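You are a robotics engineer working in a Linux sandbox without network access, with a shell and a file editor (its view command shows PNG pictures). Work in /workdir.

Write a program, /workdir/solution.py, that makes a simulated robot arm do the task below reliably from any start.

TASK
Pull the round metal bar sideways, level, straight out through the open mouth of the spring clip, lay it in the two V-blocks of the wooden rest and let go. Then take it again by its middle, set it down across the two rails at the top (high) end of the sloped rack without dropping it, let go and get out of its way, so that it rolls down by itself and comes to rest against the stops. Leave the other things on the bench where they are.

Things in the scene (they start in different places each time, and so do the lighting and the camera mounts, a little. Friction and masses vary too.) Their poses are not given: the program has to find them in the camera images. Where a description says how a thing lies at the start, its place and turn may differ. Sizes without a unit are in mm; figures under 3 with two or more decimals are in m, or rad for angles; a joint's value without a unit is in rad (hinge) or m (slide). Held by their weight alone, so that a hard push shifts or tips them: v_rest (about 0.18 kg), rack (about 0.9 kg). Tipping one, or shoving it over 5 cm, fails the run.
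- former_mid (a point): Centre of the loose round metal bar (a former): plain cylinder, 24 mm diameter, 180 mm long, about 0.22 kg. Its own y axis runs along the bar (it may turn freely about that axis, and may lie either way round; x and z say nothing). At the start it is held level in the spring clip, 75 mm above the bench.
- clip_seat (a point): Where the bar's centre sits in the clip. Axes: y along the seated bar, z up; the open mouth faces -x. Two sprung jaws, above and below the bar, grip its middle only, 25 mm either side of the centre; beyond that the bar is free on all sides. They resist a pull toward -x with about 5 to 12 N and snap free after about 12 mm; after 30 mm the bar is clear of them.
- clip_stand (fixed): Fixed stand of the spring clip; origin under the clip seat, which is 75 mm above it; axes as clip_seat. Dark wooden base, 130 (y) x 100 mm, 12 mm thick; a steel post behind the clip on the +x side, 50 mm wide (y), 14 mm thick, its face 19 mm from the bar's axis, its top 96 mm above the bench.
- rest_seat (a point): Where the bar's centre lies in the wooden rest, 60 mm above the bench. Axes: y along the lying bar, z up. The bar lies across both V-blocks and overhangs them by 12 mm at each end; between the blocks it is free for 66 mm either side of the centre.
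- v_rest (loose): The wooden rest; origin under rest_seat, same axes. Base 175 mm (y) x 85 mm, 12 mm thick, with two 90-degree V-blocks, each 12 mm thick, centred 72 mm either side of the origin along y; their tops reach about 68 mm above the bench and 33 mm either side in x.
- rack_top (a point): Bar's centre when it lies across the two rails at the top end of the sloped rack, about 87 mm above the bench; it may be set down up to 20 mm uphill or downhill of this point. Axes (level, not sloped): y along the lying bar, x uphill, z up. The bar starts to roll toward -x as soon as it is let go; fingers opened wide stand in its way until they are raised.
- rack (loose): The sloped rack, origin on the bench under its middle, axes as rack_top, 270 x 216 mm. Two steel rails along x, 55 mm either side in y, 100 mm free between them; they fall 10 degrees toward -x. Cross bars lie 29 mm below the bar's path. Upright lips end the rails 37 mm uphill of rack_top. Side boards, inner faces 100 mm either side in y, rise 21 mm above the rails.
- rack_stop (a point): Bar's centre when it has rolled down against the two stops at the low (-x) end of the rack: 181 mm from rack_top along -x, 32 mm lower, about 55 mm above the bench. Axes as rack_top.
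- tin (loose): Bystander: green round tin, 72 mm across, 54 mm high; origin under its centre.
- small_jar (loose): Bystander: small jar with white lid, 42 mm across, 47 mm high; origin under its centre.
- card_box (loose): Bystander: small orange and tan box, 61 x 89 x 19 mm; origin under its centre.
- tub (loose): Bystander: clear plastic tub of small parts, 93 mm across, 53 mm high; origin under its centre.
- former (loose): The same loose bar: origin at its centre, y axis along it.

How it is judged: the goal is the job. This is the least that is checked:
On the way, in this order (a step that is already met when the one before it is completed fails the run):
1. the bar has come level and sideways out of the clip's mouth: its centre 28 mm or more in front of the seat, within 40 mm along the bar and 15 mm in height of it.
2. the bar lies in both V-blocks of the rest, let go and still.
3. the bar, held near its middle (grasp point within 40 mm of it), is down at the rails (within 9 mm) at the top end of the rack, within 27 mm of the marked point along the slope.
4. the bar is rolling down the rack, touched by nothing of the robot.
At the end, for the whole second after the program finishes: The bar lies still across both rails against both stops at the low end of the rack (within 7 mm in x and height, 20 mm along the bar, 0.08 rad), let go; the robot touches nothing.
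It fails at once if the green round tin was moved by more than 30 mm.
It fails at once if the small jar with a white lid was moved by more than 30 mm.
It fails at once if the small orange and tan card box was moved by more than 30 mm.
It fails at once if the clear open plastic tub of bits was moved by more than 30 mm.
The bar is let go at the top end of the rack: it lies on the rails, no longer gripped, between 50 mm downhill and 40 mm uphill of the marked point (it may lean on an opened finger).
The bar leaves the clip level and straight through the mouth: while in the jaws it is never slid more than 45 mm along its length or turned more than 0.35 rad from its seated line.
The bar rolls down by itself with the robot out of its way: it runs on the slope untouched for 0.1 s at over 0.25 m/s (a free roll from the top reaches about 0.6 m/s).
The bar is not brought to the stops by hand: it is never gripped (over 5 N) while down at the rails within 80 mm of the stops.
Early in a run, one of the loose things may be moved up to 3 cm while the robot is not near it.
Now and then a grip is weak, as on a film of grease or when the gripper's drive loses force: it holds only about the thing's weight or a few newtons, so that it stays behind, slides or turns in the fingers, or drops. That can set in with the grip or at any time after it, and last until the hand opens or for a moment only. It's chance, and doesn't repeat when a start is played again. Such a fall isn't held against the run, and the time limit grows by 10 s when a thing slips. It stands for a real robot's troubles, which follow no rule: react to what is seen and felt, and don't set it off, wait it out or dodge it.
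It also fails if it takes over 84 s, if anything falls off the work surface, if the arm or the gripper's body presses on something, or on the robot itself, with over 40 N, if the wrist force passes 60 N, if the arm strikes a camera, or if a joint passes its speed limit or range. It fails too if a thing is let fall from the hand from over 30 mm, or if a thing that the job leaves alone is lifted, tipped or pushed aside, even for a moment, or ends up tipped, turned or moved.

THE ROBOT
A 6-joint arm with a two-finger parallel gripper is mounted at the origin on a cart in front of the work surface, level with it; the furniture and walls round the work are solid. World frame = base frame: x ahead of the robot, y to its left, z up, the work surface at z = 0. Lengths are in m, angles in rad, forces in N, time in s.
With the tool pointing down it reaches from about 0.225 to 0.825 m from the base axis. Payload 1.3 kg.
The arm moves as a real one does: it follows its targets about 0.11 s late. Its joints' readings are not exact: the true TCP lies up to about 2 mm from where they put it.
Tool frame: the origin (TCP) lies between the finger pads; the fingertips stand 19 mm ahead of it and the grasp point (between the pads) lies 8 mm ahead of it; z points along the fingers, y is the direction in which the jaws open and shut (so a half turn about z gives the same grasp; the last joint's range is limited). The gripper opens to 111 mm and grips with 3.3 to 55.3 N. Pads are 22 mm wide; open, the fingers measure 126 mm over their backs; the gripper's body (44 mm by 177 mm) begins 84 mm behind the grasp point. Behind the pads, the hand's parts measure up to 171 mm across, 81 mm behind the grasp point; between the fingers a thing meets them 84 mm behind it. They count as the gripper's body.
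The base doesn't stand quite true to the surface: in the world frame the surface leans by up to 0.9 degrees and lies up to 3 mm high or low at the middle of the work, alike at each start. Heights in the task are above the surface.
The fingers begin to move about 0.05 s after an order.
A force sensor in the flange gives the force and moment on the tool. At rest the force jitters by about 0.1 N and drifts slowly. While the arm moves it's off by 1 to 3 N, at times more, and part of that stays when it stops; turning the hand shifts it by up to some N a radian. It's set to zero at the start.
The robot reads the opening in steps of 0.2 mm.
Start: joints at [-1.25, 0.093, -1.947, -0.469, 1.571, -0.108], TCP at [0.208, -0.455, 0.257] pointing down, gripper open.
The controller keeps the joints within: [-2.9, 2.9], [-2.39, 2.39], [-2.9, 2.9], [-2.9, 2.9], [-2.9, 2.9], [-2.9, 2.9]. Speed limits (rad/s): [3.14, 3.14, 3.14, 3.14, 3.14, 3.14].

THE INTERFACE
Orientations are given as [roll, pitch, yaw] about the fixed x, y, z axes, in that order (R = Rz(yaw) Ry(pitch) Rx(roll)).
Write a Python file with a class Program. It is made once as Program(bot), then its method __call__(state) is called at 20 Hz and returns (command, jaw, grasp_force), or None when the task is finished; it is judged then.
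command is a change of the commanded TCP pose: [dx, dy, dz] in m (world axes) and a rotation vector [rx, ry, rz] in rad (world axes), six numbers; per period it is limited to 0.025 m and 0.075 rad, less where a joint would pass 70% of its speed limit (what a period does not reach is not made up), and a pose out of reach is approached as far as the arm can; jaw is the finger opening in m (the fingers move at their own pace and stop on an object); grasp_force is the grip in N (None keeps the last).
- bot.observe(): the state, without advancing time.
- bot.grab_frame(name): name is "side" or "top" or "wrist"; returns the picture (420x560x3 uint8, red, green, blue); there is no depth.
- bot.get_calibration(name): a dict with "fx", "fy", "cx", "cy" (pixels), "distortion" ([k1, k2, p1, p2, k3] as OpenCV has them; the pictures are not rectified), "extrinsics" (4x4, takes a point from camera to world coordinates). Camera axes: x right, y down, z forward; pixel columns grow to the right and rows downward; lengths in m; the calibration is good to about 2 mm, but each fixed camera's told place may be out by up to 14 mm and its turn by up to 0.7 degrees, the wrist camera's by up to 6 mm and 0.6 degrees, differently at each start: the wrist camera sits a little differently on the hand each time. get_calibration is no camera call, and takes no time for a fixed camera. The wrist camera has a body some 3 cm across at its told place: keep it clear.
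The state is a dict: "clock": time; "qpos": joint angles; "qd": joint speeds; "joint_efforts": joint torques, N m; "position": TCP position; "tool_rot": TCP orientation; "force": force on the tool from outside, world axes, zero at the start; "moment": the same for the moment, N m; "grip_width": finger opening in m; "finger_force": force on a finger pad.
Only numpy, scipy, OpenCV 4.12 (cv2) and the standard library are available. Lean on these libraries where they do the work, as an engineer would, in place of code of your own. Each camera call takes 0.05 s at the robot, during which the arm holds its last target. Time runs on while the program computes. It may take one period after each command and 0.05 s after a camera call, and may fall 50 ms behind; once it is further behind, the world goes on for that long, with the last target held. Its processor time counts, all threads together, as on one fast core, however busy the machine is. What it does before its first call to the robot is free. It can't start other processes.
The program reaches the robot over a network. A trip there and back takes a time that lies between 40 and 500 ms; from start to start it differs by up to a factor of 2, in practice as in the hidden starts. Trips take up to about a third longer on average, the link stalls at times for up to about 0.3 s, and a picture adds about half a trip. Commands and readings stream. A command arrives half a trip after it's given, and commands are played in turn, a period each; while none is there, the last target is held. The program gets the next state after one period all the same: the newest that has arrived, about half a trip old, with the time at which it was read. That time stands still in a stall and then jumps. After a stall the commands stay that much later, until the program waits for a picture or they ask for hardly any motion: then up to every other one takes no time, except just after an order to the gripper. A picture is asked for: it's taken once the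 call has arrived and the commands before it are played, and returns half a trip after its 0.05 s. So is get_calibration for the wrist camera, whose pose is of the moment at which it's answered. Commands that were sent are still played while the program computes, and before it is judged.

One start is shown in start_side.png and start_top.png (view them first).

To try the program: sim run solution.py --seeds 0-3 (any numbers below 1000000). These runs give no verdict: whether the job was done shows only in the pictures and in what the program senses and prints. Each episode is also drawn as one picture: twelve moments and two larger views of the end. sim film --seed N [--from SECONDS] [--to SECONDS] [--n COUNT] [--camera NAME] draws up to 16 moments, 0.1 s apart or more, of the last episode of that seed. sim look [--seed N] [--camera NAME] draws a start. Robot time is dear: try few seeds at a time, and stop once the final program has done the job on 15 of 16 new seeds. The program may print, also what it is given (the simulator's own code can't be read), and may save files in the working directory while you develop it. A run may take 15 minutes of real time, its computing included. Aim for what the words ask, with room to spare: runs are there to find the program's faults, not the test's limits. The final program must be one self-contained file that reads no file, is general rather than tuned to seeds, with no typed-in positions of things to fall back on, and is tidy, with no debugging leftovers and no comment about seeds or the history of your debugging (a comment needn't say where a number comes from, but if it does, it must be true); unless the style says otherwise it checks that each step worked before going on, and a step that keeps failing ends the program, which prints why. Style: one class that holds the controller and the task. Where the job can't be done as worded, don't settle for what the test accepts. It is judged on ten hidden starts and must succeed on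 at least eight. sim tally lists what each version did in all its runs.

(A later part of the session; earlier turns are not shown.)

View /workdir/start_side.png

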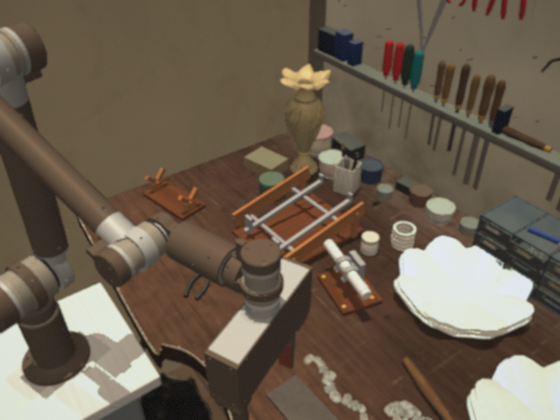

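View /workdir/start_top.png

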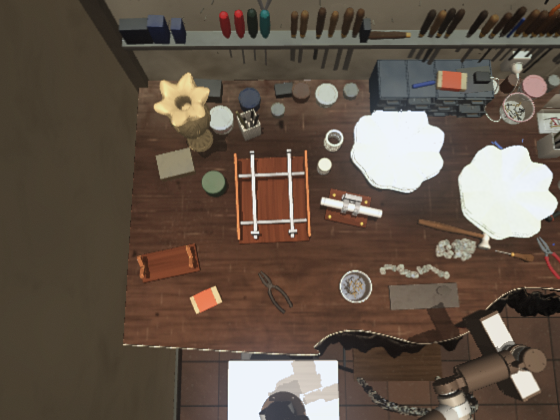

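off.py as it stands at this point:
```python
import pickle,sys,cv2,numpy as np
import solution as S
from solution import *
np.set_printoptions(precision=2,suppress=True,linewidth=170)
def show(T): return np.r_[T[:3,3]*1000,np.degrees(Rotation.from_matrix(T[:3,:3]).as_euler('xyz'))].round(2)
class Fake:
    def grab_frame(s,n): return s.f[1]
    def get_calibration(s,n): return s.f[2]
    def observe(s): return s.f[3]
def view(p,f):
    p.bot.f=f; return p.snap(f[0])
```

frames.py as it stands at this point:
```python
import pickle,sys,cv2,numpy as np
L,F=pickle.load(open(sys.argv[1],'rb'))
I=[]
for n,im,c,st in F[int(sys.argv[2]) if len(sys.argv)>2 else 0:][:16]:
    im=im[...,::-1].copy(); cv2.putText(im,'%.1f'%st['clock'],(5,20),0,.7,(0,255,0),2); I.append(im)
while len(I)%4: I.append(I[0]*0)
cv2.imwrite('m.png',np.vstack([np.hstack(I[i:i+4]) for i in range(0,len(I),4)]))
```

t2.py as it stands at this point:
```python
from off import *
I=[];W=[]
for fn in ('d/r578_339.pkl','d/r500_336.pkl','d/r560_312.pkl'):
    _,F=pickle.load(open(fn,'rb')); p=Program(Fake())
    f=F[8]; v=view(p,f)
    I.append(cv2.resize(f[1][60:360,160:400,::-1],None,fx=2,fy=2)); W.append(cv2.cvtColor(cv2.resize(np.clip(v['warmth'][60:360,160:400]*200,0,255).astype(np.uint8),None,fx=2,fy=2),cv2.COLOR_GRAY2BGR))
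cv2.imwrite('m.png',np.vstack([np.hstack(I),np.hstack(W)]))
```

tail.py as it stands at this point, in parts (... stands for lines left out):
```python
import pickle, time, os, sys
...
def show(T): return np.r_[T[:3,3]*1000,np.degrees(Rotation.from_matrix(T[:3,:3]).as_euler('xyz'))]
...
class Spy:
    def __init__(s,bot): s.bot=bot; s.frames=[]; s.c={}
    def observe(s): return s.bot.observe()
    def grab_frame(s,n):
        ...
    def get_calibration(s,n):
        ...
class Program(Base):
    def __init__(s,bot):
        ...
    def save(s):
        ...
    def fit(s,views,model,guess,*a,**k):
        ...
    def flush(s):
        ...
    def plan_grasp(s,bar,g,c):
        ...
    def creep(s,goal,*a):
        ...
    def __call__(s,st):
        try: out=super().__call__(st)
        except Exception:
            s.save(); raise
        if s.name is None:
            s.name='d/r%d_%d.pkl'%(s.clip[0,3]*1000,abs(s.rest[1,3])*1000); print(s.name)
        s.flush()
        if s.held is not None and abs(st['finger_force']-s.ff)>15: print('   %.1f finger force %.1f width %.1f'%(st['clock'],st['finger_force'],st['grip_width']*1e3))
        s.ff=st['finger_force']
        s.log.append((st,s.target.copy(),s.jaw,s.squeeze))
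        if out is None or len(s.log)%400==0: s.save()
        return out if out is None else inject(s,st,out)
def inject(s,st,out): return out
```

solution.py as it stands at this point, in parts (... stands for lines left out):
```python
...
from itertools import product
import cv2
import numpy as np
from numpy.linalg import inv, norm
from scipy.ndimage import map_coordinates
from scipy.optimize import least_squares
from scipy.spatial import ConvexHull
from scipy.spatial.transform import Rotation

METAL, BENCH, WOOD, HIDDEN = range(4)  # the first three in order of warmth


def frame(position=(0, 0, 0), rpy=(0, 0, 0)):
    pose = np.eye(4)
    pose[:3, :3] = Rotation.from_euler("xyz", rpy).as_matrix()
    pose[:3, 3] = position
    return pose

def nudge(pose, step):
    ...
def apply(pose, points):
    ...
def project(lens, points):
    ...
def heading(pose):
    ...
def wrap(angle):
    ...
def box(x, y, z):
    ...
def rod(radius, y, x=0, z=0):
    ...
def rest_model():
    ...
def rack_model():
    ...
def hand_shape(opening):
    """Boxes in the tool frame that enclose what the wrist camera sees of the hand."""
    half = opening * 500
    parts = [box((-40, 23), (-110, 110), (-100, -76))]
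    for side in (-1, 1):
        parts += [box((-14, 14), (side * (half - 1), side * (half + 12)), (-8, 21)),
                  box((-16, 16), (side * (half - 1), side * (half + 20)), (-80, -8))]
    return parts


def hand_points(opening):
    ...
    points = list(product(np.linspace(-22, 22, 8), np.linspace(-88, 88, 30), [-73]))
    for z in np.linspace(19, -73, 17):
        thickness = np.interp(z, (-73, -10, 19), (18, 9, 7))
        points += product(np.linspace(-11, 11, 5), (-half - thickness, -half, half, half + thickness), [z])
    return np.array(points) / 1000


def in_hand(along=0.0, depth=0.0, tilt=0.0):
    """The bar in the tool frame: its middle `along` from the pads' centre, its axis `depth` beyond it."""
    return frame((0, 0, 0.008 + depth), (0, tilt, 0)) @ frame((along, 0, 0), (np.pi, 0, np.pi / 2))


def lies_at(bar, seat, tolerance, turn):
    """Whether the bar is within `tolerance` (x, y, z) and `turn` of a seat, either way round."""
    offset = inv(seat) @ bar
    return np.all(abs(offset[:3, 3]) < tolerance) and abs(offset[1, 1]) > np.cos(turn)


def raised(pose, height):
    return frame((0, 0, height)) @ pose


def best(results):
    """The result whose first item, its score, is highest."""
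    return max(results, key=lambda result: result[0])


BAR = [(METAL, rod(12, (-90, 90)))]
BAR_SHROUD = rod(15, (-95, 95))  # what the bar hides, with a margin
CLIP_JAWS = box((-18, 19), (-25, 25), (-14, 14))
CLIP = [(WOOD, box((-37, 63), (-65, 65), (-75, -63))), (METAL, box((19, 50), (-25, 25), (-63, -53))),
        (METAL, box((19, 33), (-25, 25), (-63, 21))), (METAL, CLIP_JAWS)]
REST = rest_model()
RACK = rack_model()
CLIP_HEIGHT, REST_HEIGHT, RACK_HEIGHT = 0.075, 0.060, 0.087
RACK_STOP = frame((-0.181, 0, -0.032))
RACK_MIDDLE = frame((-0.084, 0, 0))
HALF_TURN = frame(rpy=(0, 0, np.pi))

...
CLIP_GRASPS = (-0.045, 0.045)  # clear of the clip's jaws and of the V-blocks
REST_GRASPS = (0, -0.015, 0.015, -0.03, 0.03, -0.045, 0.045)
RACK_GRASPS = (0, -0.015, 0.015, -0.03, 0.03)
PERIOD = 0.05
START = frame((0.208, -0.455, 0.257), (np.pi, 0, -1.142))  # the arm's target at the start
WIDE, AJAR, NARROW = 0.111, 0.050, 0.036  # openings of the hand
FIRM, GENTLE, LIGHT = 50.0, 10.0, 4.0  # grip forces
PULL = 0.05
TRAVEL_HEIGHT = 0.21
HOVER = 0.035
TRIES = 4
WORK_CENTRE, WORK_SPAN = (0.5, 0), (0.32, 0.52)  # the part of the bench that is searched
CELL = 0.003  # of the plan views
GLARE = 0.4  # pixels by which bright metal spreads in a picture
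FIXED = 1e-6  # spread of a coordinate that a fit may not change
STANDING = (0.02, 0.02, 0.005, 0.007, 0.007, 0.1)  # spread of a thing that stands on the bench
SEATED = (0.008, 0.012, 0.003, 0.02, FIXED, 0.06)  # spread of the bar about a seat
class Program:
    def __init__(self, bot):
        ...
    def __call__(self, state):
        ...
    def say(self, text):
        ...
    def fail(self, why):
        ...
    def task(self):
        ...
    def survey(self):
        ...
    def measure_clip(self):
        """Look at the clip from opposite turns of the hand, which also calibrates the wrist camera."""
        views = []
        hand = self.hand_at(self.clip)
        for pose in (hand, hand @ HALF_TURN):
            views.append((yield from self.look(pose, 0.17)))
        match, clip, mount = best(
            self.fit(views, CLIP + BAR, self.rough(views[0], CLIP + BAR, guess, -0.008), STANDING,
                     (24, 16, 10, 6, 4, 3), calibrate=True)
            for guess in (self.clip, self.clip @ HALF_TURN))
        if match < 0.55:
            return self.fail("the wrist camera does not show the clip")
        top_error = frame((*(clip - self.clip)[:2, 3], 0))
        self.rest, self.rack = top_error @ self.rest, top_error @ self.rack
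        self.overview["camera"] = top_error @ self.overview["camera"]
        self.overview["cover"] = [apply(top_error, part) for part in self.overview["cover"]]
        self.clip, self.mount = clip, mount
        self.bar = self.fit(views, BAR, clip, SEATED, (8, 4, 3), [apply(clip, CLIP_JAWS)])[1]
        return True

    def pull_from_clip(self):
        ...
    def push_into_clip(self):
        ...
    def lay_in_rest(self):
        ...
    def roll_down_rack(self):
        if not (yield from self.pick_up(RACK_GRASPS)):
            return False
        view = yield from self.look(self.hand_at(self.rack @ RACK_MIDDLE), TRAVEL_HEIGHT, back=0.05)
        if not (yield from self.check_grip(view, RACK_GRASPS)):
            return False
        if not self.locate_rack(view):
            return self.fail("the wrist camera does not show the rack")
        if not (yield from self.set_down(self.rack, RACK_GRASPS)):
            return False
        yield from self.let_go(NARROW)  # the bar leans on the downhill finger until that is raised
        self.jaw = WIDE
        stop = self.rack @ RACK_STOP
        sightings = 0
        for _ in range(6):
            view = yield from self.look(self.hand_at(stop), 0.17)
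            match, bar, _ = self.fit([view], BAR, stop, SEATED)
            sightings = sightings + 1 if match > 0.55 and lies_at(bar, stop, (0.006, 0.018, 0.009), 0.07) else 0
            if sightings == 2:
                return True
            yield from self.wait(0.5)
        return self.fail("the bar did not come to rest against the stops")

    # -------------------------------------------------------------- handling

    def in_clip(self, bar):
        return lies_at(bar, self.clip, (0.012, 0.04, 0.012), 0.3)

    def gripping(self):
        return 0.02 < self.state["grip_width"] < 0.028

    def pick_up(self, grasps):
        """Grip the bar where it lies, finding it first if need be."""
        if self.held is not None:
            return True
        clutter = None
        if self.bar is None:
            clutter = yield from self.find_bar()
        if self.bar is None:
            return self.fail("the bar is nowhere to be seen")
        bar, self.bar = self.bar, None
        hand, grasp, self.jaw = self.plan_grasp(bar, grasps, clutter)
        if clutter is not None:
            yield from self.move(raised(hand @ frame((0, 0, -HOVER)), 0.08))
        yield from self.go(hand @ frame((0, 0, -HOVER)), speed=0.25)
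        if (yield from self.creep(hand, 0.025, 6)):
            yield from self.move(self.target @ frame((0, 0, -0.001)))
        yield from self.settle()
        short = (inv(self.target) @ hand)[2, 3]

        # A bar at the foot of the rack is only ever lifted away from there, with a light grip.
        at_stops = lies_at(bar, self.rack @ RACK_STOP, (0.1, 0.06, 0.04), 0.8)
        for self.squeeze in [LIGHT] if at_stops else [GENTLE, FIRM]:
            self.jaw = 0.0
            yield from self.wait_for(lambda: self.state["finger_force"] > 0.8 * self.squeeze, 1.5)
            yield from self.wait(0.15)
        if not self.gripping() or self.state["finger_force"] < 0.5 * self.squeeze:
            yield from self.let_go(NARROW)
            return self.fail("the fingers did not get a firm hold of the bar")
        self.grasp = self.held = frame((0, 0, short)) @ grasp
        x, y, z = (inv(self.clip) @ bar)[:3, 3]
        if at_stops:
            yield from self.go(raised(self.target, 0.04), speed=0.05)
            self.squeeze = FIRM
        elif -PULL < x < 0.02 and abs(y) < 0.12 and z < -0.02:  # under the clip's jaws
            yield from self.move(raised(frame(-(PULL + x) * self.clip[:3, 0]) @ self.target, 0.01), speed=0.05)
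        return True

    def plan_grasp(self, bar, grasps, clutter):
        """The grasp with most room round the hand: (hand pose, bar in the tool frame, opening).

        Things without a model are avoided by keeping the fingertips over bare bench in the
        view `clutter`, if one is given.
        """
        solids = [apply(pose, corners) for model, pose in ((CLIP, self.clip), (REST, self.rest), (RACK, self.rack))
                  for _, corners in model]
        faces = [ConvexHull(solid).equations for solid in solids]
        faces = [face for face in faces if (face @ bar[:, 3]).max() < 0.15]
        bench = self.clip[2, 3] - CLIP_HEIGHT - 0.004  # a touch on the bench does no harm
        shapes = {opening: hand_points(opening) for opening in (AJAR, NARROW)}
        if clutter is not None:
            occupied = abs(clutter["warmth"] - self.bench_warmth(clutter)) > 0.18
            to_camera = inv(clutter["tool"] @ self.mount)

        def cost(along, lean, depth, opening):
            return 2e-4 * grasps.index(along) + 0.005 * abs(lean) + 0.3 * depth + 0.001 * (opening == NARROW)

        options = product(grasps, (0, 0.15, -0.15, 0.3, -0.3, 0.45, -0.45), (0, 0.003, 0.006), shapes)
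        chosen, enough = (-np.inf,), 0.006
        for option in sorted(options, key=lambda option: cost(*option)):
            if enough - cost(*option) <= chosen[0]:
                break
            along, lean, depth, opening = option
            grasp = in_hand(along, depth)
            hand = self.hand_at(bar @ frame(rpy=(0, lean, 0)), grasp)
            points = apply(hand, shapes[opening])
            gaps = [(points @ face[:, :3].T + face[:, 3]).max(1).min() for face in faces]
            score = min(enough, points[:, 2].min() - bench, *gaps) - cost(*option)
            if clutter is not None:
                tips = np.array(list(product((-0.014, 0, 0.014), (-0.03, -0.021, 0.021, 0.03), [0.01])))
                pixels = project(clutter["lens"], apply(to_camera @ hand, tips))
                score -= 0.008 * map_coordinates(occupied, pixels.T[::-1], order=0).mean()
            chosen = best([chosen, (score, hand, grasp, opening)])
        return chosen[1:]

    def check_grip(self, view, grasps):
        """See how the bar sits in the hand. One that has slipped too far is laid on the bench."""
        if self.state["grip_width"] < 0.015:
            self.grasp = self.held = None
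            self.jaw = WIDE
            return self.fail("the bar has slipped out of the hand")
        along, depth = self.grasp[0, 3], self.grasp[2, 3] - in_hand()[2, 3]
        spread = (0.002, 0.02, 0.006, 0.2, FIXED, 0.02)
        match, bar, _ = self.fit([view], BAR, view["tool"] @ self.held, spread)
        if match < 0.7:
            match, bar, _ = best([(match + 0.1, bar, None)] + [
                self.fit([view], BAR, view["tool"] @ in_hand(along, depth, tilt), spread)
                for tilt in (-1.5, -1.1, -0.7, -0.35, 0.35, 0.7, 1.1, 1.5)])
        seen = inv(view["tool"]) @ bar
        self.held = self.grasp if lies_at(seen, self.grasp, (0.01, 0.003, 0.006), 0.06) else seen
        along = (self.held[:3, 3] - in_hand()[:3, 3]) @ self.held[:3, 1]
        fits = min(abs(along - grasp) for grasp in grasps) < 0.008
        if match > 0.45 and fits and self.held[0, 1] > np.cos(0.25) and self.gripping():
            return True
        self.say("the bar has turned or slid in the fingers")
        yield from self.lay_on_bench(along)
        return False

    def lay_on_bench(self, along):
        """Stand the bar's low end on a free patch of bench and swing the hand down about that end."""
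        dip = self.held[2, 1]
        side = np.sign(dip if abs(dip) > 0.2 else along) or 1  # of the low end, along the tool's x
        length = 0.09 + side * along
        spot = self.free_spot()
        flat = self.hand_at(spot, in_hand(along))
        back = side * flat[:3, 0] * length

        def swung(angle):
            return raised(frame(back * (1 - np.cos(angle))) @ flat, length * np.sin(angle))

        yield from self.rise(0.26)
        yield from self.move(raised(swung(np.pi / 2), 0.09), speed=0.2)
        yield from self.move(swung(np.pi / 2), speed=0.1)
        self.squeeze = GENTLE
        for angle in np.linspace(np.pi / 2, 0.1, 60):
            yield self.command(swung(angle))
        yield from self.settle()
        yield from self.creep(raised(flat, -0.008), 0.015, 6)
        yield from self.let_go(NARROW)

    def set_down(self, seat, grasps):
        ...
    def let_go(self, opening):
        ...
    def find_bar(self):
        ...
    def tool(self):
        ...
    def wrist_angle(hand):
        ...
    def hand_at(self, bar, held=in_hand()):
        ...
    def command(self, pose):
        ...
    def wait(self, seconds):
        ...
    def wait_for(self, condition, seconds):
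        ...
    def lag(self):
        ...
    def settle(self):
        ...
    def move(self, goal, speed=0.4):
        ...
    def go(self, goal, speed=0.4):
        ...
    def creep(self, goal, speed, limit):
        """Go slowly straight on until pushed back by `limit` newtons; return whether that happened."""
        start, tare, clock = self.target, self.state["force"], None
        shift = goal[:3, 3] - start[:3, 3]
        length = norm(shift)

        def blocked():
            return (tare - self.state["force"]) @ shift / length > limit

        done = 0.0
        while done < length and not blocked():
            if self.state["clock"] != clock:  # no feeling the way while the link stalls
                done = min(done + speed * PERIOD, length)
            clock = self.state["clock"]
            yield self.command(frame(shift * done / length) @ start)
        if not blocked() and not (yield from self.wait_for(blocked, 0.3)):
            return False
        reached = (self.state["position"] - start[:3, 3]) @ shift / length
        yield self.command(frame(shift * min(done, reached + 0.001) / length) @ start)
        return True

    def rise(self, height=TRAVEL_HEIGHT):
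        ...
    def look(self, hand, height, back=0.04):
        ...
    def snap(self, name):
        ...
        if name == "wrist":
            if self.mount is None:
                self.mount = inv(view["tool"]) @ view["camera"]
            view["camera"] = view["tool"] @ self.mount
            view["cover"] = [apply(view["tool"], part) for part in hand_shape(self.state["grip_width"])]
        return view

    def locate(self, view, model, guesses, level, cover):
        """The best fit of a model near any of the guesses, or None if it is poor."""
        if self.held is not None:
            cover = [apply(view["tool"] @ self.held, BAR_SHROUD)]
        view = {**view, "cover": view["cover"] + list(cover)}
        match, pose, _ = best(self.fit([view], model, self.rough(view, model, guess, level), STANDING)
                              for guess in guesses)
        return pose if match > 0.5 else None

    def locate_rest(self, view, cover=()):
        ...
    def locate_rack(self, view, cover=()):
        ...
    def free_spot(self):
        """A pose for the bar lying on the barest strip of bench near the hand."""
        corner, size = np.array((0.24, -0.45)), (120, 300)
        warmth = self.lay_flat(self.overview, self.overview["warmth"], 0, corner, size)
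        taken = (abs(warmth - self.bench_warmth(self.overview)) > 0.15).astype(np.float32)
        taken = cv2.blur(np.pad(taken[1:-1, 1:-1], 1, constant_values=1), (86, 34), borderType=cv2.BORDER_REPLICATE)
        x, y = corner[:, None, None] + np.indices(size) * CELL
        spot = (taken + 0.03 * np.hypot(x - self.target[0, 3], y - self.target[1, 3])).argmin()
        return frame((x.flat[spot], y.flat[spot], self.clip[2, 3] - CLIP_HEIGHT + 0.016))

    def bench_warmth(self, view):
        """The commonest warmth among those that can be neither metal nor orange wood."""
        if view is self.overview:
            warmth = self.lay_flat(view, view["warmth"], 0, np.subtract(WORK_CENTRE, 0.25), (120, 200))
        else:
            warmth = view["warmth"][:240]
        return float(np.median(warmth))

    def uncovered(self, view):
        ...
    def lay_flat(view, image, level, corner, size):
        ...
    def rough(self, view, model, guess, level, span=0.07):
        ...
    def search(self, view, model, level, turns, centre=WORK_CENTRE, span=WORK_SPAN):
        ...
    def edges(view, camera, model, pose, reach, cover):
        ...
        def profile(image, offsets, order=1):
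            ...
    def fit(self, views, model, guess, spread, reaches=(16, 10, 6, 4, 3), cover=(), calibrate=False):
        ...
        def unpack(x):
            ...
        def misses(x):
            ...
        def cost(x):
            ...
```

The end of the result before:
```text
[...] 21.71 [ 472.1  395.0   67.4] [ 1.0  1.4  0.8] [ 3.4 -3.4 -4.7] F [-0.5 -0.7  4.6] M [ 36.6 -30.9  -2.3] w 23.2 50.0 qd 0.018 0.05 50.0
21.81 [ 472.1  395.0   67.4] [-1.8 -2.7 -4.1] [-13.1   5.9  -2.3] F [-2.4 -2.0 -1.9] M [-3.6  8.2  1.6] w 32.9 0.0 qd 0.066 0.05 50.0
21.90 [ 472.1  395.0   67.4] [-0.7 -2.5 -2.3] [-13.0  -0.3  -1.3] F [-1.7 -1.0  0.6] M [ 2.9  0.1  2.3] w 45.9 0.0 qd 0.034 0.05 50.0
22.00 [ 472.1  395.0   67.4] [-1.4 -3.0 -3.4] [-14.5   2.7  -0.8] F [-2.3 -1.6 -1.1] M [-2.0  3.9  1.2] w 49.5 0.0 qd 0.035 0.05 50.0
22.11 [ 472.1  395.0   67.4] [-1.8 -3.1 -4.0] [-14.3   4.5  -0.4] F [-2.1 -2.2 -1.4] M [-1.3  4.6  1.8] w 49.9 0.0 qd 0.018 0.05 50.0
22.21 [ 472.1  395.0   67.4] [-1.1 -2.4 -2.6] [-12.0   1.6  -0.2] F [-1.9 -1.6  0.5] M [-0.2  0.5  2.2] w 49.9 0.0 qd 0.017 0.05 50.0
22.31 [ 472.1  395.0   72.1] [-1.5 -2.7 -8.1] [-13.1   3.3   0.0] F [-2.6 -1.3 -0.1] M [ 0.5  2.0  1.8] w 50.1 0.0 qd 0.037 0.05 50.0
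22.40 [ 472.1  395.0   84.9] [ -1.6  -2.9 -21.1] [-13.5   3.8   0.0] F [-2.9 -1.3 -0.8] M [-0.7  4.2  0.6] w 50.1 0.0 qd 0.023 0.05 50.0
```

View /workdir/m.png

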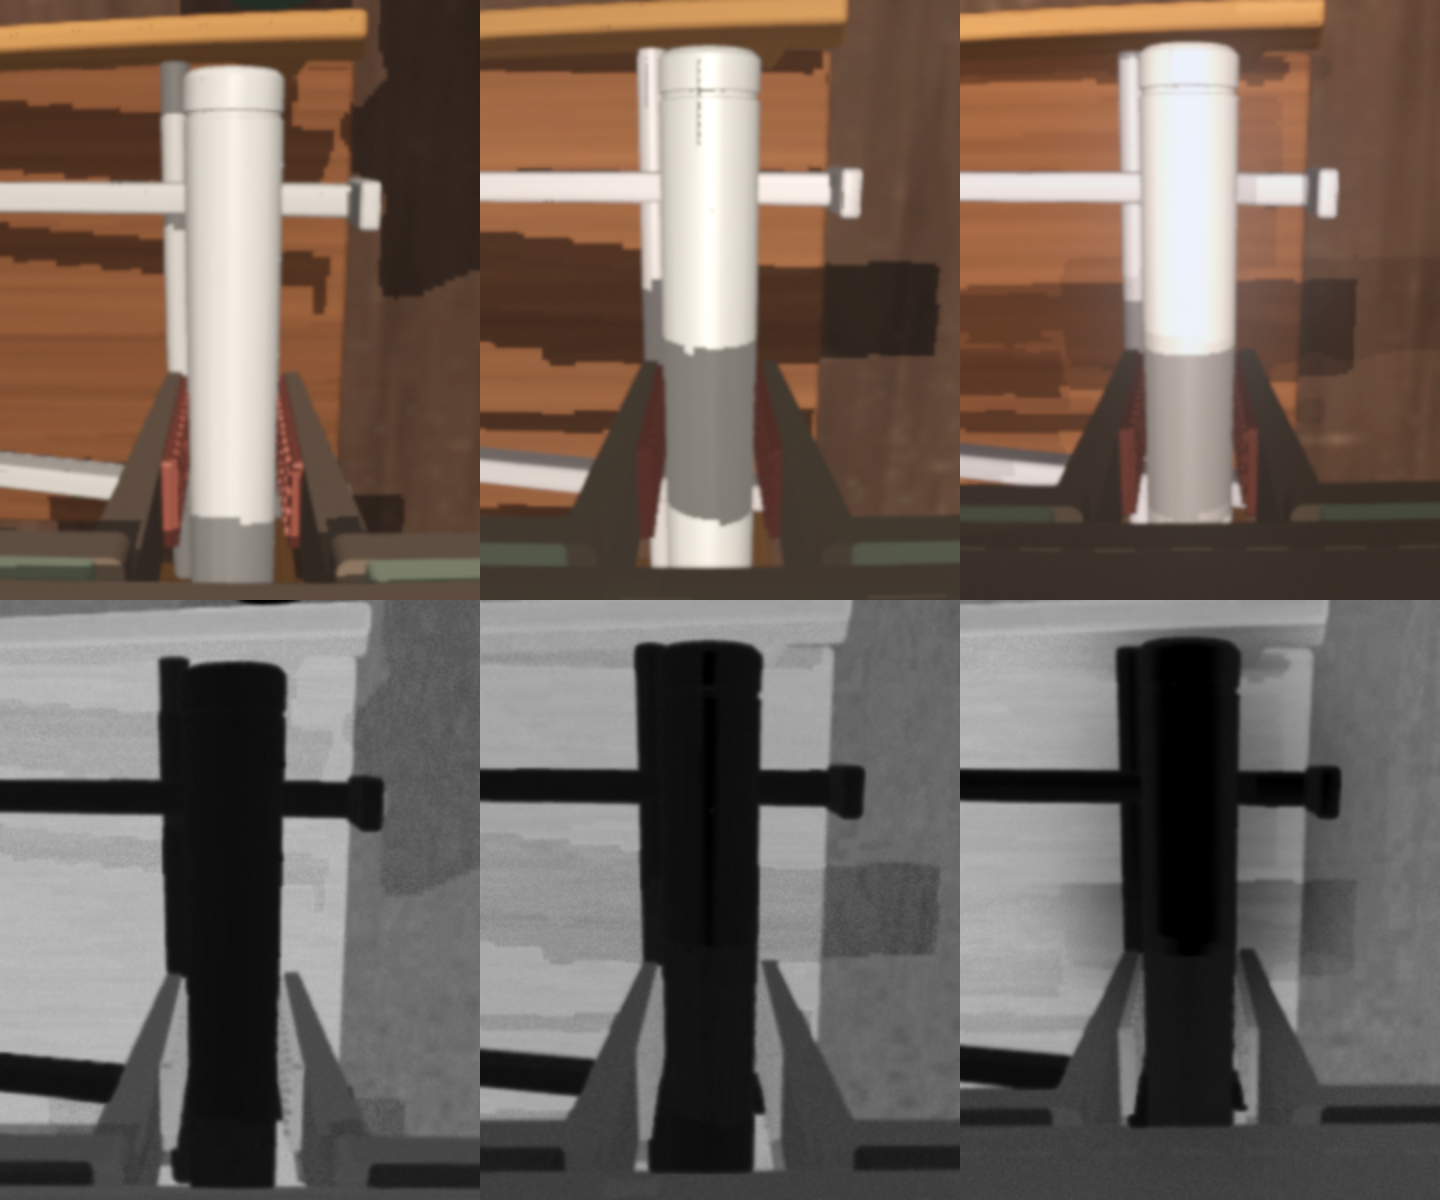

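```bash
cd /workdir; python3 - <<'E'
s=open('solution.py').read()
def rep(a,b,n=1):
    global s
    assert s.count(a)==n,(a,s.count(a)); s=s.replace(a,b)
a=s.index("        along, depth = self.grasp[0, 3]"); b=s.index("        along = (self.held[:3, 3]")
s=s[:a]+"        match, self.held = self.see_in_hand(view)\n"+s[b:]
rep('''    def locate(self, view, model''','''    def see_in_hand(self, view):
        """(match, the bar in the tool frame). It is taken to sit as gripped unless the view says otherwise."""
        backdrop = [apply(pose, corners) for model, pose in ((CLIP, self.clip), (RACK, self.rack))
                    for material, corners in model if material == METAL]
        view = {**view, "cover": [apply(view["tool"], HAND_BODY)] + backdrop}
        match = self.fit([view], BAR, view["tool"] @ self.grasp, (0.001, 0.001, 0.003, 0.03, FIXED, 0.01), (4, 3))[0]
        if match > 0.93:
            return match, self.grasp
        along, depth = self.grasp[0, 3], self.grasp[2, 3] - in_hand()[2, 3]
        guesses = [in_hand(along + slide, depth) for slide in (0, -0.014, 0.014, -0.028, 0.028)]
        guesses += [in_hand(along, depth, tilt) for tilt in (-1.5, -1.1, -0.7, -0.35, 0.35, 0.7, 1.1, 1.5)]
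        other, bar, _ = best(self.fit([view], BAR, view["tool"] @ guess, (0.001, 0.02, 0.005, 0.2, FIXED, 0.01))
                             for guess in guesses)
        seen = inv(view["tool"]) @ bar
        if other < match + 0.05 or lies_at(seen, self.grasp, (0.01, 0.003, 0.006), 0.06):
            return max(match, other), self.grasp
        return other, seen

    def locate(self, view, model''')
rep("    parts = [box((-40, 23), (-110, 110), (-100, -76))]\n","    parts = [HAND_BODY]\n")
rep("REST = rest_model()","HAND_BODY = box((-40, 23), (-110, 110), (-100, -76))\nREST = rest_model()")
rep("""-0.008), STANDING,
                     (24, 16, 10, 6, 4, 3), calibrate=True)""","""-0.008),
                     (0.02, 0.02, 0.0022, 0.007, 0.007, 0.1), (24, 16, 10, 6, 4, 3), calibrate=True)""")
rep("min(done, reached + 0.001)","min(done, reached)")
rep("""        if (yield from self.creep(hand, 0.025, 6)):
            yield from self.move(self.target @ frame((0, 0, -0.001)))
""","""        on_bench = bar[2, 3] < self.bench() + 0.02  # there the fingertips feel for the bench
        if (yield from self.creep(hand @ frame((0, 0, 0.006 * on_bench)), 0.02 if on_bench else 0.03, 4)):
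            yield from self.move(self.target @ frame((0, 0, -0.0015)))
""")
rep("""    def gripping(self):""","""    def bench(self):
        return self.clip[2, 3] - CLIP_HEIGHT

    def gripping(self):""")
rep("self.clip[2, 3] - CLIP_HEIGHT - 0.004","self.bench() - 0.004")
rep("self.clip[2, 3] - CLIP_HEIGHT + 0.016","self.bench() + 0.016")
rep("(0, 0.003, 0.006), shapes","(-0.002, 0.002, 0.006), shapes")
rep("""0.015, 6)
        yield from self.let_go(NARROW)""","""0.012, 4)
        yield from self.move(raised(self.target, 0.002))
        yield from self.let_go(NARROW)""")
rep("np.array((0.24, -0.45)), (120, 300)","np.array((0.28, -0.45)), (110, 300)")
rep('''        """The commonest warmth among those that can be neither metal nor orange wood."""''','''        """The median warmth of a part of the view that is mostly bench."""''')
open('solution.py','w').write(s)
E
cat > t2.py <<'E'
from off import *
import time
for fn,rk in (('d/r578_339.pkl',(700.4,38.9,88.4,-1.5)),('d/r500_336.pkl',(682.6,-7.3,90.4,1.6)),('d/r560_312.pkl',(661.9,40.1,85.8,-.9)),('d/r515_300.pkl',(672.9,47.3,89.4,6.2))):
    L,F=pickle.load(open(fn,'rb')); p=Program(Fake()); p.bot.f=F[0]; p.survey()
    V=[view(p,f) for f in F[1:3]]
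    m,p.clip,p.mount=p.fit(V,CLIP+BAR,p.rough(V[0],CLIP+BAR,p.clip,-.008),(0.02, 0.02, 0.0022, 0.007, 0.007, 0.1),(24,16,10,6,4,3),calibrate=True)
    print(fn,show(p.clip),show(p.mount))
    p.rack=frame(np.array(rk[:3])/1e3,(0,0,np.radians(rk[3])))
    for i,f in enumerate(F):
        if f[0]=='wrist' and f[3]['grip_width']<.028:
            p.grasp=in_hand(-.045 if i<6 else 0); t=time.time()
            m,h=p.see_in_hand(view(p,f)); print('  ',i,'%.2f'%m,show(h),'%.2f'%(time.time()-t))
E
python3 t2.py
```

```text
d/r578_339.pkl [ 562.25 -231.42   74.51    0.09    0.32  -14.41] [  72.02    0.19 -148.58  -13.86   -0.22   90.02]
   3 0.97 [-45.   0.   8. 180.   0.  90.] 0.42
   4 0.96 [-45.   0.   8. 180.   0.  90.] 0.29
   5 0.96 [-45.   0.   8. 180.   0.  90.] 0.01
   7 0.96 [  0.   0.   8. 180.   0.  90.] 0.01
   8 0.97 [  0.   0.   8. 180.   0.  90.] 0.01
   12 1.00 [  0.   0.   8. 180.   0.  90.] 0.01
   13 0.99 [  0.   0.   8. 180.   0.  90.] 0.01
d/r500_336.pkl [ 496.73 -270.3    75.08   -0.24    0.44   -2.86] [  68.2     0.23 -146.73  -13.91    0.21   90.  ]
   3 1.00 [-45.   0.   8. 180.   0.  90.] 0.01
   4 1.00 [-45.   0.   8. 180.   0.  90.] 0.01
   5 0.99 [-45.   0.   8. 180.   0.  90.] 0.01
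   7 0.98 [  0.   0.   8. 180.   0.  90.] 0.01
   8 0.96 [  0.   0.   8. 180.   0.  90.] 0.01
d/r560_312.pkl [ 571.25 -190.96   73.38   -0.02    0.58  -14.21] [  66.77    0.99 -152.49  -13.84    0.07   89.98]
   3 0.97 [-45.   0.   8. 180.   0.  90.] 0.01
   4 1.00 [-45.   0.   8. 180.   0.  90.] 0.01
   5 1.00 [-45.   0.   8. 180.   0.  90.] 0.01
   7 0.98 [  0.   0.   8. 180.   0.  90.] 0.01
   8 0.96 [  0.   0.   8. 180.   0.  90.] 0.01
   12 1.00 [  -8.26    0.24    7.97 -179.31    0.     89.68] 0.43
   13 0.93 [  4.36  -0.04   8.9  174.71  -0.13  89.42] 0.34
d/r515_300.pkl [ 509.03 -302.83   74.89   -0.11    0.33  -16.62] [  70.95   -1.49 -147.38  -13.79    0.37   90.02]
   3 0.97 [-45.   0.   8. 180.   0.  90.] 0.01
   4 0.95 [-45.   0.   8. 180.   0.  90.] 0.01
   5 0.95 [-45.   0.   8. 180.   0.  90.] 0.01
   7 1.00 [  0.   0.   8. 180.   0.  90.] 0.01
   8 0.96 [  0.   0.   8. 180.   0.  90.] 0.01
```

```bash
cd /workdir; python3 frames.py d/r560_312.pkl 7
```

View /workdir/m.png

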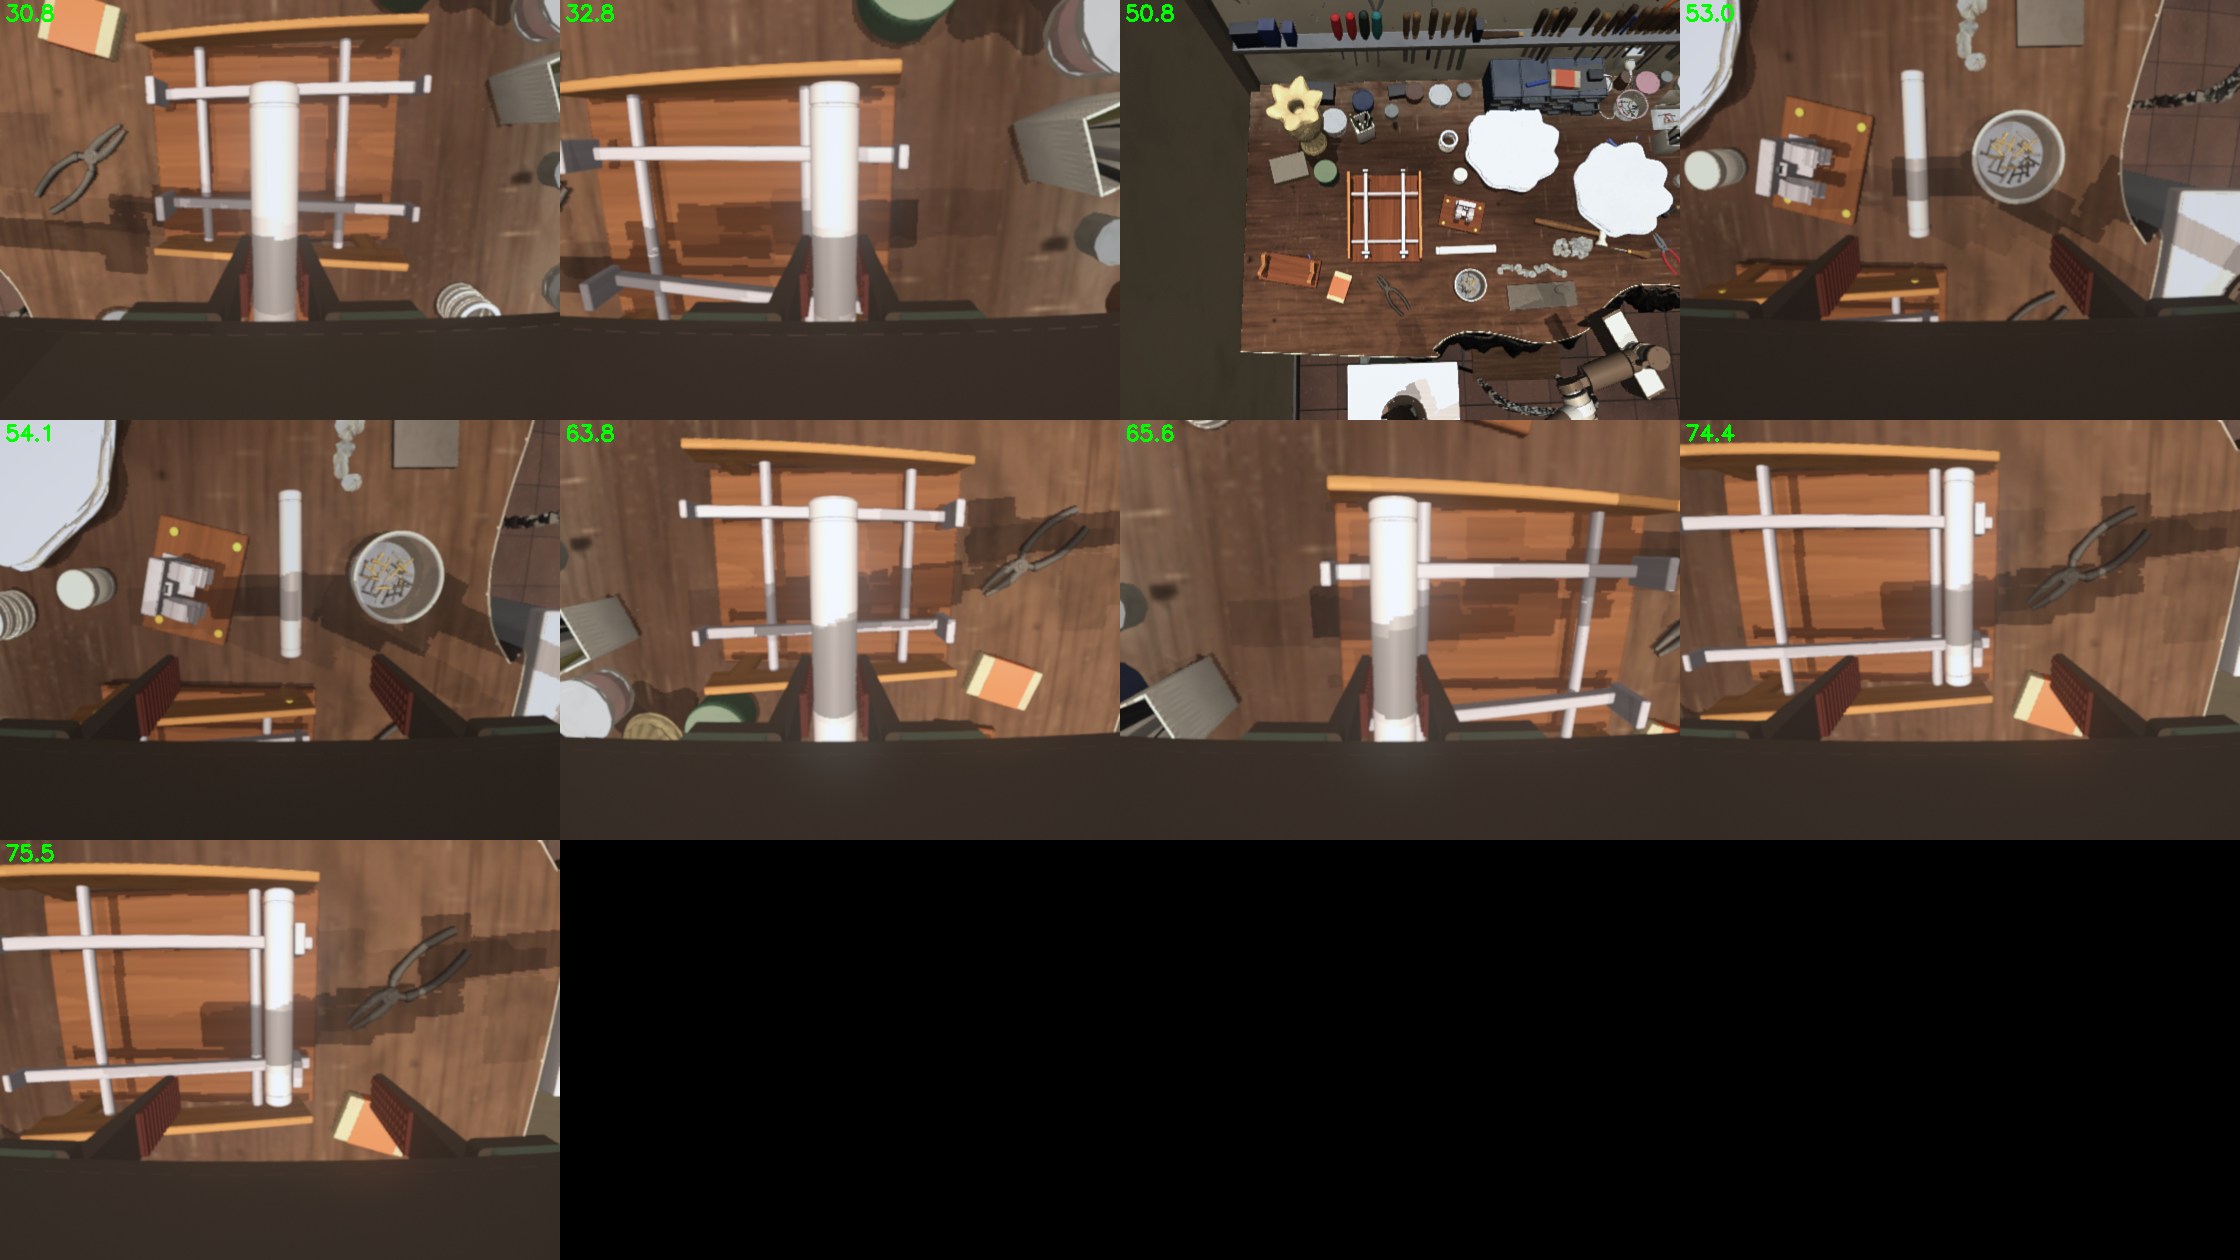

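```bash
cd /workdir; python3 - <<'E'
s=open('solution.py').read()
def rep(a,b,n=1):
    global s
    assert s.count(a)==n,(a,s.count(a)); s=s.replace(a,b)
a=s.index("def in_hand("); b=s.index("def lies_at")
s=s[:a]+'''def in_hand(along=0.0, depth=0.0, tilt=0.0):
    """The bar in the tool frame, from its hold: how far its middle lies along it from the grasp
    point, how far its axis lies beyond that point, and its tilt about the jaws' axis."""
    return frame(GRASP_POINT, (0, tilt, 0)) @ frame((along, 0, depth), (np.pi, 0, np.pi / 2))


def hold_of(bar):
    """The inverse of in_hand."""
    offset = bar[:3, 3] - GRASP_POINT
    x, _, z = bar[:3, 1]
    return np.array((offset @ (x, 0, z), offset @ (-z, 0, x), np.arctan2(-z, x)))


'''+s[b:]
rep("METAL, BENCH, WOOD, HIDDEN = range(4)  # the first three in order of warmth\n","METAL, BENCH, WOOD, HIDDEN = range(4)  # the first three in order of warmth\nGRASP_POINT = (0, 0, 0.008)  # in the tool frame\n")
rep("        along, depth = self.grasp[0, 3], self.grasp[2, 3] - in_hand()[2, 3]\n","        gripped = along, depth, _ = hold_of(self.grasp)\n")
a=s.index('        seen = inv(view["tool"]) @ bar\n'); b=s.index("    def locate(self")
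s=s[:a]+'''        if other < match + 0.05:
            return match, self.grasp
        seen = hold_of(inv(view["tool"]) @ bar)
        return other, in_hand(*np.where(abs(seen - gripped) > (0.002, 0.004, 0.11), seen, gripped))

'''+s[b:]
rep("        along = (self.held[:3, 3] - in_hand()[:3, 3]) @ self.held[:3, 1]\n","        along, _, tilt = hold_of(self.held)\n")
rep("self.held[0, 1] > np.cos(0.25)","abs(tilt) < 0.25")
rep("self.lay_on_bench(along)","self.lay_on_bench(along, tilt)")
rep("lay_on_bench(self, along)","lay_on_bench(self, along, tilt)")
rep("""        dip = self.held[2, 1]
        side = np.sign(dip if abs(dip) > 0.2 else along) or 1 ""","""        side = np.sign(-tilt if abs(tilt) > 0.2 else along) or 1 """)
rep("RACK_MIDDLE), TRAVEL_HEIGHT, back=0.05)","RACK_MIDDLE), TRAVEL_HEIGHT, back=0.03)")
open('solution.py','w').write(s)
t=open('tail.py').read()
t=t[:t.index("def inject")]+'''def inject(s,st,out):
    """MODE: (carry number, condition on the hand's travel since the grip, kind, seconds)"""
    m=s.mem
    if MODE is None or m.get('over'): return out
    if s.held is None:
        if 't0' in m: m['over']=True
        m.pop('p0',None); return out
    if 'p0' not in m: m['p0']=st['position'].copy(); m['n']=m.get('n',0)+1
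    n,dist,kind,dur=MODE
    if m['n']==n and 't0' not in m and norm((st['position']-m['p0'])[:2])+abs(st['position'][2]-m['p0'][2])>=dist:
        m['t0']=st['clock']; print('   INJECT',MODE,st['clock'],st['position']*1000)
    if 't0' in m and st['clock']-m['t0']<dur:
        return (out[0],0.027,out[2]) if kind=='drop' else (out[0],out[1],3.3)
    return out
'''
open('tail.py','w').write(t)
E
cat > go.sh <<'E'
#!/bin/bash
# go.sh seed mode
(cat solution.py tail.py; echo "MODE=$2") > dev_$1.py; sim run dev_$1.py --seeds $1 > out_$1.txt 2>&1; rm dev_$1.py; cat out_$1.txt
E
chmod +x go.sh; ./go.sh 5 "(1,0.02,'drop',0.4)"; ./go.sh 6 "(1,0.4,'drop',0.4)"; ./go.sh 7 "(1,0.1,'weak',1.0)"
```

```text
seed 5: ran (71.3 s, 1.48 s of it while the program computed)
  peaks (forces smoothed over 0.04 s; joint_speed as a share of its limit): {'wrist_N': 15.04, 'joint_speed': 0.44}
  printed:
    d/r539_269.pkl
    [  8.7 s] done: measure the clip
       8.7 fit measure_clip 5 [89 39] [537.2 222.1  73.3  -0.3   0.5  -7.8] [-2.5 -5.7 -1.7 -0.3  0.5 -0.2]
       8.7 fit measure_clip 1 [100] [537.8 226.3  75.6  -0.9   0.5  -7.8] [ 0.1  4.3  2.3 -0.6  0.   0. ]
       plan [543.9 271.   80.9 179.5  -0.9 -97.8] [45.  0.  6.] 0.05
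       11.3 creep False [-0.3  0.7  0.5]
       INJECT (1, 0.02, 'drop', 0.4) 12.95 [527.  268.9  76.3]
       13.1 finger force 0.0 width 25.0
    [ 13.9 s] the bar has slipped out of the hand
       24.1 fit find_bar 1 [96 96 96 96 96 97 96 96 97] [424.2 255.8  13.3  -0.3  -0.3 172.1] [ -3.5 -12.8 -29.1 -20.4   0.3   1.9]
       plan [ 430.4  300.3   19.5 -179.7   -0.3   82.1] [-45.   0.   6.] 0.05
       28.4 creep True [0.2 0.7 3.2]
       34.5 fit see_in_hand 1 [98] [487.7 229.6 109.2   0.1   0.4  -7.8] [-0.3  0.6 -0.3  0.4  0.  -0. ]
       37.8 creep False [ 0.8 -1.4  1.5]
    [ 41.2 s] done: pull the bar from the clip
       41.2 fit see_in_hand 1 [99] [487.4 229.7  74.3   0.3   0.5  -7.8] [-0.3  0.7  0.1  0.6  0.  -0. ]
    [ 45.7 s] the wrist camera does not show the rest
       45.7 fit see_in_hand 1 [100] [ 567.3 -377.3  205.3    0.4   -0.    -7.1] [-0.3  0.5 -0.2  0.4  0.  -0.1]
       45.7 fit locate 7 [34] [ 618.7 -283.7   64.    -0.    -0.   168.4] [-3.7  1.2  4.  -0.  -0.   2.3]
    [ 46.2 s] the wrist camera does not show the rest
       46.2 fit see_in_hand 1 [100] [ 567.3 -377.4  205.4    0.4   -0.    -7.1] [-0.3  0.5 -0.2  0.4  0.  -0.1]
       46.2 fit locate 7 [36] [ 621.  -284.7   63.7   -0.     0.   170.2] [-6.1  1.7  3.7 -0.   0.   4.2]
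       46.8 fit see_in_hand 1 [100] [ 567.  -377.9  205.5    0.4   -0.    -7.1] [-0.3  0.5 -0.2  0.4  0.  -0.1]
       46.8 fit locate 7 [66] [ 614.5 -281.5   62.2    0.    -0.   164.3] [ 0.9  0.1  2.2  0.  -0.  -1.7]
       48.9 fit see_in_hand 1 [99] [ 613.8 -281.4   97.1    0.3    0.   -15.8] [-0.4  0.6 -0.6  0.3  0.  -0. ]
       51.2 creep True [ 1.4 -0.4 14.2]
    [ 54.1 s] done: lay the bar in the rest
       54.1 fit lay_in_rest 1 [100] [ 616.  -280.6   64.2    0.2   -0.   164.2] [-1.2 -1.3  2.   0.1  0.  -0.1]
       54.1 fit lay_in_rest 7 [94] [ 615.9 -282.1   62.1    0.1    0.1  164.2] [-1.5  0.2 -0.   0.1  0.1 -0.1]
       plan [ 616.  -280.6   70.2 -180.     0.2   74.2] [0. 0. 6.] 0.05
       57.9 creep False [-0.1  0.2  0.6]
       61.7 fit see_in_hand 1 [96] [628.3 -34.5 205.    0.2   0.   -1.5] [-0.4 -0.3  0.7  0.3  0.  -0.1]
       61.7 fit locate 11 [77 28] [716.6  -5.3  91.8  -0.2  -0.1  -1.5] [-4.1  2.9  4.8 -0.2 -0.1  1.4]
       63.3 fit see_in_hand 1 [96] [716.1  -5.2 127.3  -0.3  -0.1  -1.7] [-0.3 -0.  -0.2 -0.  -0.  -0.2]
       65.9 creep True [ 1.2  0.1 11.4]
       68.9 fit roll_down_rack 1 [82] [533.3  -0.9  58.1  -0.2  -0.1  -1.6] [-2.4 -0.4 -1.6  0.   0.  -0. ]
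    [ 69.9 s] done: roll the bar down the rack
       69.9 fit roll_down_rack 1 [82] [533.3  -0.8  58.2  -0.2  -0.1  -1.5] [-2.4 -0.4 -1.5  0.  -0.   0. ]
seed 5 drawn, picture: /workdir/pics/film_11_5.png
1 run
seed 6: stopped at 84.00 s: out of time (84.0 s, 2.54 s of it while the program computed)
  peaks (forces smoothed over 0.04 s; joint_speed as a share of its limit): {'wrist_N': 8.72, 'joint_speed': 0.48}
  printed:
    d/r569_282.pkl
    [  7.2 s] done: measure the clip
       7.2 fit measure_clip 5 [90 43] [ 564.1 -283.4   75.6   -0.2    0.4   -4.4] [ 3.  -3.6  0.6 -0.2  0.4  0.3]
       7.2 fit measure_clip 1 [100] [ 564.5 -279.8   77.8   -0.6    0.4   -4.4] [ 0.   3.6  2.2 -0.4  0.   0. ]
       plan [ 567.9 -234.9   83.4 -179.6    0.6   85.6] [-45.   0.   6.] 0.05
       10.0 creep False [0.  0.6 0.6]
    [ 12.7 s] done: pull the bar from the clip
       12.7 fit see_in_hand 1 [97] [ 514.4 -276.    79.1   -0.2    0.4   -4.4] [-0.1 -0.4  0.5  0.3  0.  -0. ]
       INJECT (1, 0.4, 'drop', 0.4) 15.0 [498.3  45.3 200.6]
       15.2 finger force 0.0 width 24.2
    [ 16.3 s] the bar has slipped out of the hand
       24.5 fit find_bar 1 [79 78 79 79 78 79 79 79 79] [473.3  -3.6  44.6  14.9   0.1  18.3] [  1.7 -10.1  29.6  14.9   0.1  -0.6]
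       24.5 fit locate 11 [26 79] [619.3 -23.4  89.3  -0.1   0.1  -8. ] [-0.7 -1.9  2.3 -0.1  0.1 -0.9]
       plan [469.3   8.7  54.3 179.9  14.9 -71.7] [15.  0.  6.] 0.05
       27.9 creep False [-0.1  0.3  0.5]
       30.4 finger force 49.5 width 23.2
    [ 34.3 s] the bar has turned or slid in the fingers
       34.3 fit see_in_hand 1 [47 97 97 87 85 96 52 70 87 97 76 55  7 51] [497.6 340.2 195.5 -20.3   0.4 175.3] [-0.5  2.2 -3.1 -0.2  0.   1.2]
       38.2 finger force 9.9 width 23.8
       42.9 creep True [1.2 0.9 5.9]
       53.8 fit find_bar 1 [100 100 100 100 100 100 100 100 100] [396.5 318.8  10.9  -0.9  -0.   -0. ] [ 0.1  1.4 -4.1 -0.9 -0.  -0. ]
       53.8 fit locate 7 [95] [483.  278.6  55.4  -0.1   0.1  -5.2] [ 8.4  2.2 -4.6 -0.1  0.1  4. ]
       plan [396.5 319.   20.9 180.    0.9  90. ] [ 0.  0. 10.] 0.05
       58.4 creep True [-0.5  1.1  1.4]
       63.6 fit see_in_hand 1 [98] [476.6 210.1 206.8   0.4  -0.   -5. ] [-0.1  1.5  2.9  0.5 -0.   0.2]
       63.6 fit locate 7 [97] [481.7 279.1  55.7  -0.   -0.   -5.8] [ 1.3 -3.1  0.3 -0.  -0.   1.1]
       65.3 fit see_in_hand 1 [98] [482.5 279.8  94.3   0.4  -0.2  -5.6] [-0.1  1.6  2.9  0.6 -0.   0.2]
       67.5 creep True [ 0.8  0.7 14.6]
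    [ 70.0 s] done: lay the bar in the rest
       70.0 fit lay_in_rest 1 [100] [482.4 281.2  59.   -0.2  -0.   -5.6] [ 0.5  2.1  3.3 -0.1  0.   0.3]
       70.0 fit lay_in_rest 7 [95] [482.4 279.6  57.3  -0.1  -0.   -5.6] [ 0.7  0.5  1.6 -0.  -0.   0.3]
       plan [482.4 281.2  65.  180.    0.2  84.4] [0. 0. 6.] 0.05
       72.8 creep False [-0.1  0.3  0.5]
       77.0 fit see_in_hand 1 [93] [531.6 -41.7 205.3   0.3   0.   -8. ] [-0.   0.   0.8  0.3 -0.   0. ]
       77.0 fit locate 11 [76 32] [613.6 -46.6  90.3  -0.1   0.   -8.3] [-4.   2.4  1.  -0.1  0.   1.4]
       78.5 fit see_in_hand 1 [98] [613.6 -46.  126.3  -0.2   0.   -8.4] [ 0.   0.3  0.3 -0.2 -0.  -0. ]
       81.1 creep True [ 1.2  0.1 11.4]
seed 6 drawn, picture: /workdir/pics/film_12_6.png
1 run
seed 7: ran (55.41 s, 1.83 s of it while the program computed)
  peaks (forces smoothed over 0.04 s; joint_speed as a share of its limit): {'wrist_N': 22.38, 'joint_speed': 0.5}
  printed:
    d/r452_275.pkl
    [  8.7 s] done: measure the clip
       8.7 fit measure_clip 5 [97 49] [451.  325.8  74.2  -0.1   0.5  -9.3] [ 0.2  2.5 -0.8 -0.1  0.5 -0.6]
       8.7 fit measure_clip 1 [100] [451.  325.9  75.4  -0.1   0.5  -9.3] [-0.   0.   1.2  0.   0.  -0. ]
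       plan [443.8 281.5  81.5 179.5  -0.1 -99.3] [-45.   0.   6.] 0.05
       11.4 creep False [-0.3  0.1  0.7]
    [ 14.4 s] done: pull the bar from the clip
       14.4 fit see_in_hand 1 [98] [401.9 333.9  76.5   0.7  -0.5 170.7] [-0.2  0.2  0.2  0.6 -0.   0.1]
       INJECT (1, 0.1, 'weak', 1.0) 14.9583 [391.7 287.7 131.1]
       15.1 finger force 3.0 width 23.8
       16.1 finger force 50.0 width 23.2
    [ 18.3 s] the bar has turned or slid in the fingers
       18.3 fit see_in_hand 1 [12 21 22 80 20 65 85 73 71 59 21 13 16 99] [ 511.8 -206.7  149.3   93.1   -0.  -167.4] [ -0.3  -7.7 -12.2   7.1  -0.    0. ]
       25.7 finger force 9.8 width 23.6
       31.0 creep True [-0.1  0.4  1.1]
       41.9 fit find_bar 1 [100 100 100 100 100 100 100 100 100] [362.2 296.9  12.   -0.7   0.    0.1] [-1.2  0.5 -3.  -0.7  0.   0.1]
       plan [ 362.2  297.    22.  -180.     0.7   90.1] [ 0.  0. 10.] 0.05
       46.3 creep False [-0.5  0.6  0.5]
    [ 52.8 s] the wrist camera does not show the rest
       52.8 fit see_in_hand 1 [98] [ 540.4 -336.6  207.5    0.5   -0.    12.6] [-0.2 -0.   1.1  0.5 -0.   0.1]
       52.8 fit locate 7 [15] [ 470.  -323.4   59.6   -0.     0.    -0.8] [-1.8 13.6 -0.4 -0.   0.  -3. ]
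    [ 53.4 s] the wrist camera does not show the rest
       53.4 fit see_in_hand 1 [98] [ 540.5 -336.6  207.6    0.5   -0.    12.6] [-0.2 -0.   1.1  0.5 -0.   0.1]
       53.4 fit locate 7 [17] [ 469.7 -329.8   59.9   -0.     0.    -2.3] [-2.3  7.2 -0.1 -0.   0.  -4.5]
    [ 54.0 s] the wrist camera does not show the rest
    [ 54.0 s] giving up: could not lay the bar in the rest in 4 tries
       54.0 fit see_in_hand 1 [98] [ 540.5 -336.6  207.5    0.6   -0.    12.6] [-0.2 -0.   1.   0.5 -0.   0.1]
       54.0 fit locate 7 [18] [ 469.5 -330.3   59.9   -0.     0.    -2.8] [-2.6  6.8 -0.1 -0.   0.  -5. ]
seed 7 drawn, picture: /workdir/pics/film_13_7.png
1 run
```

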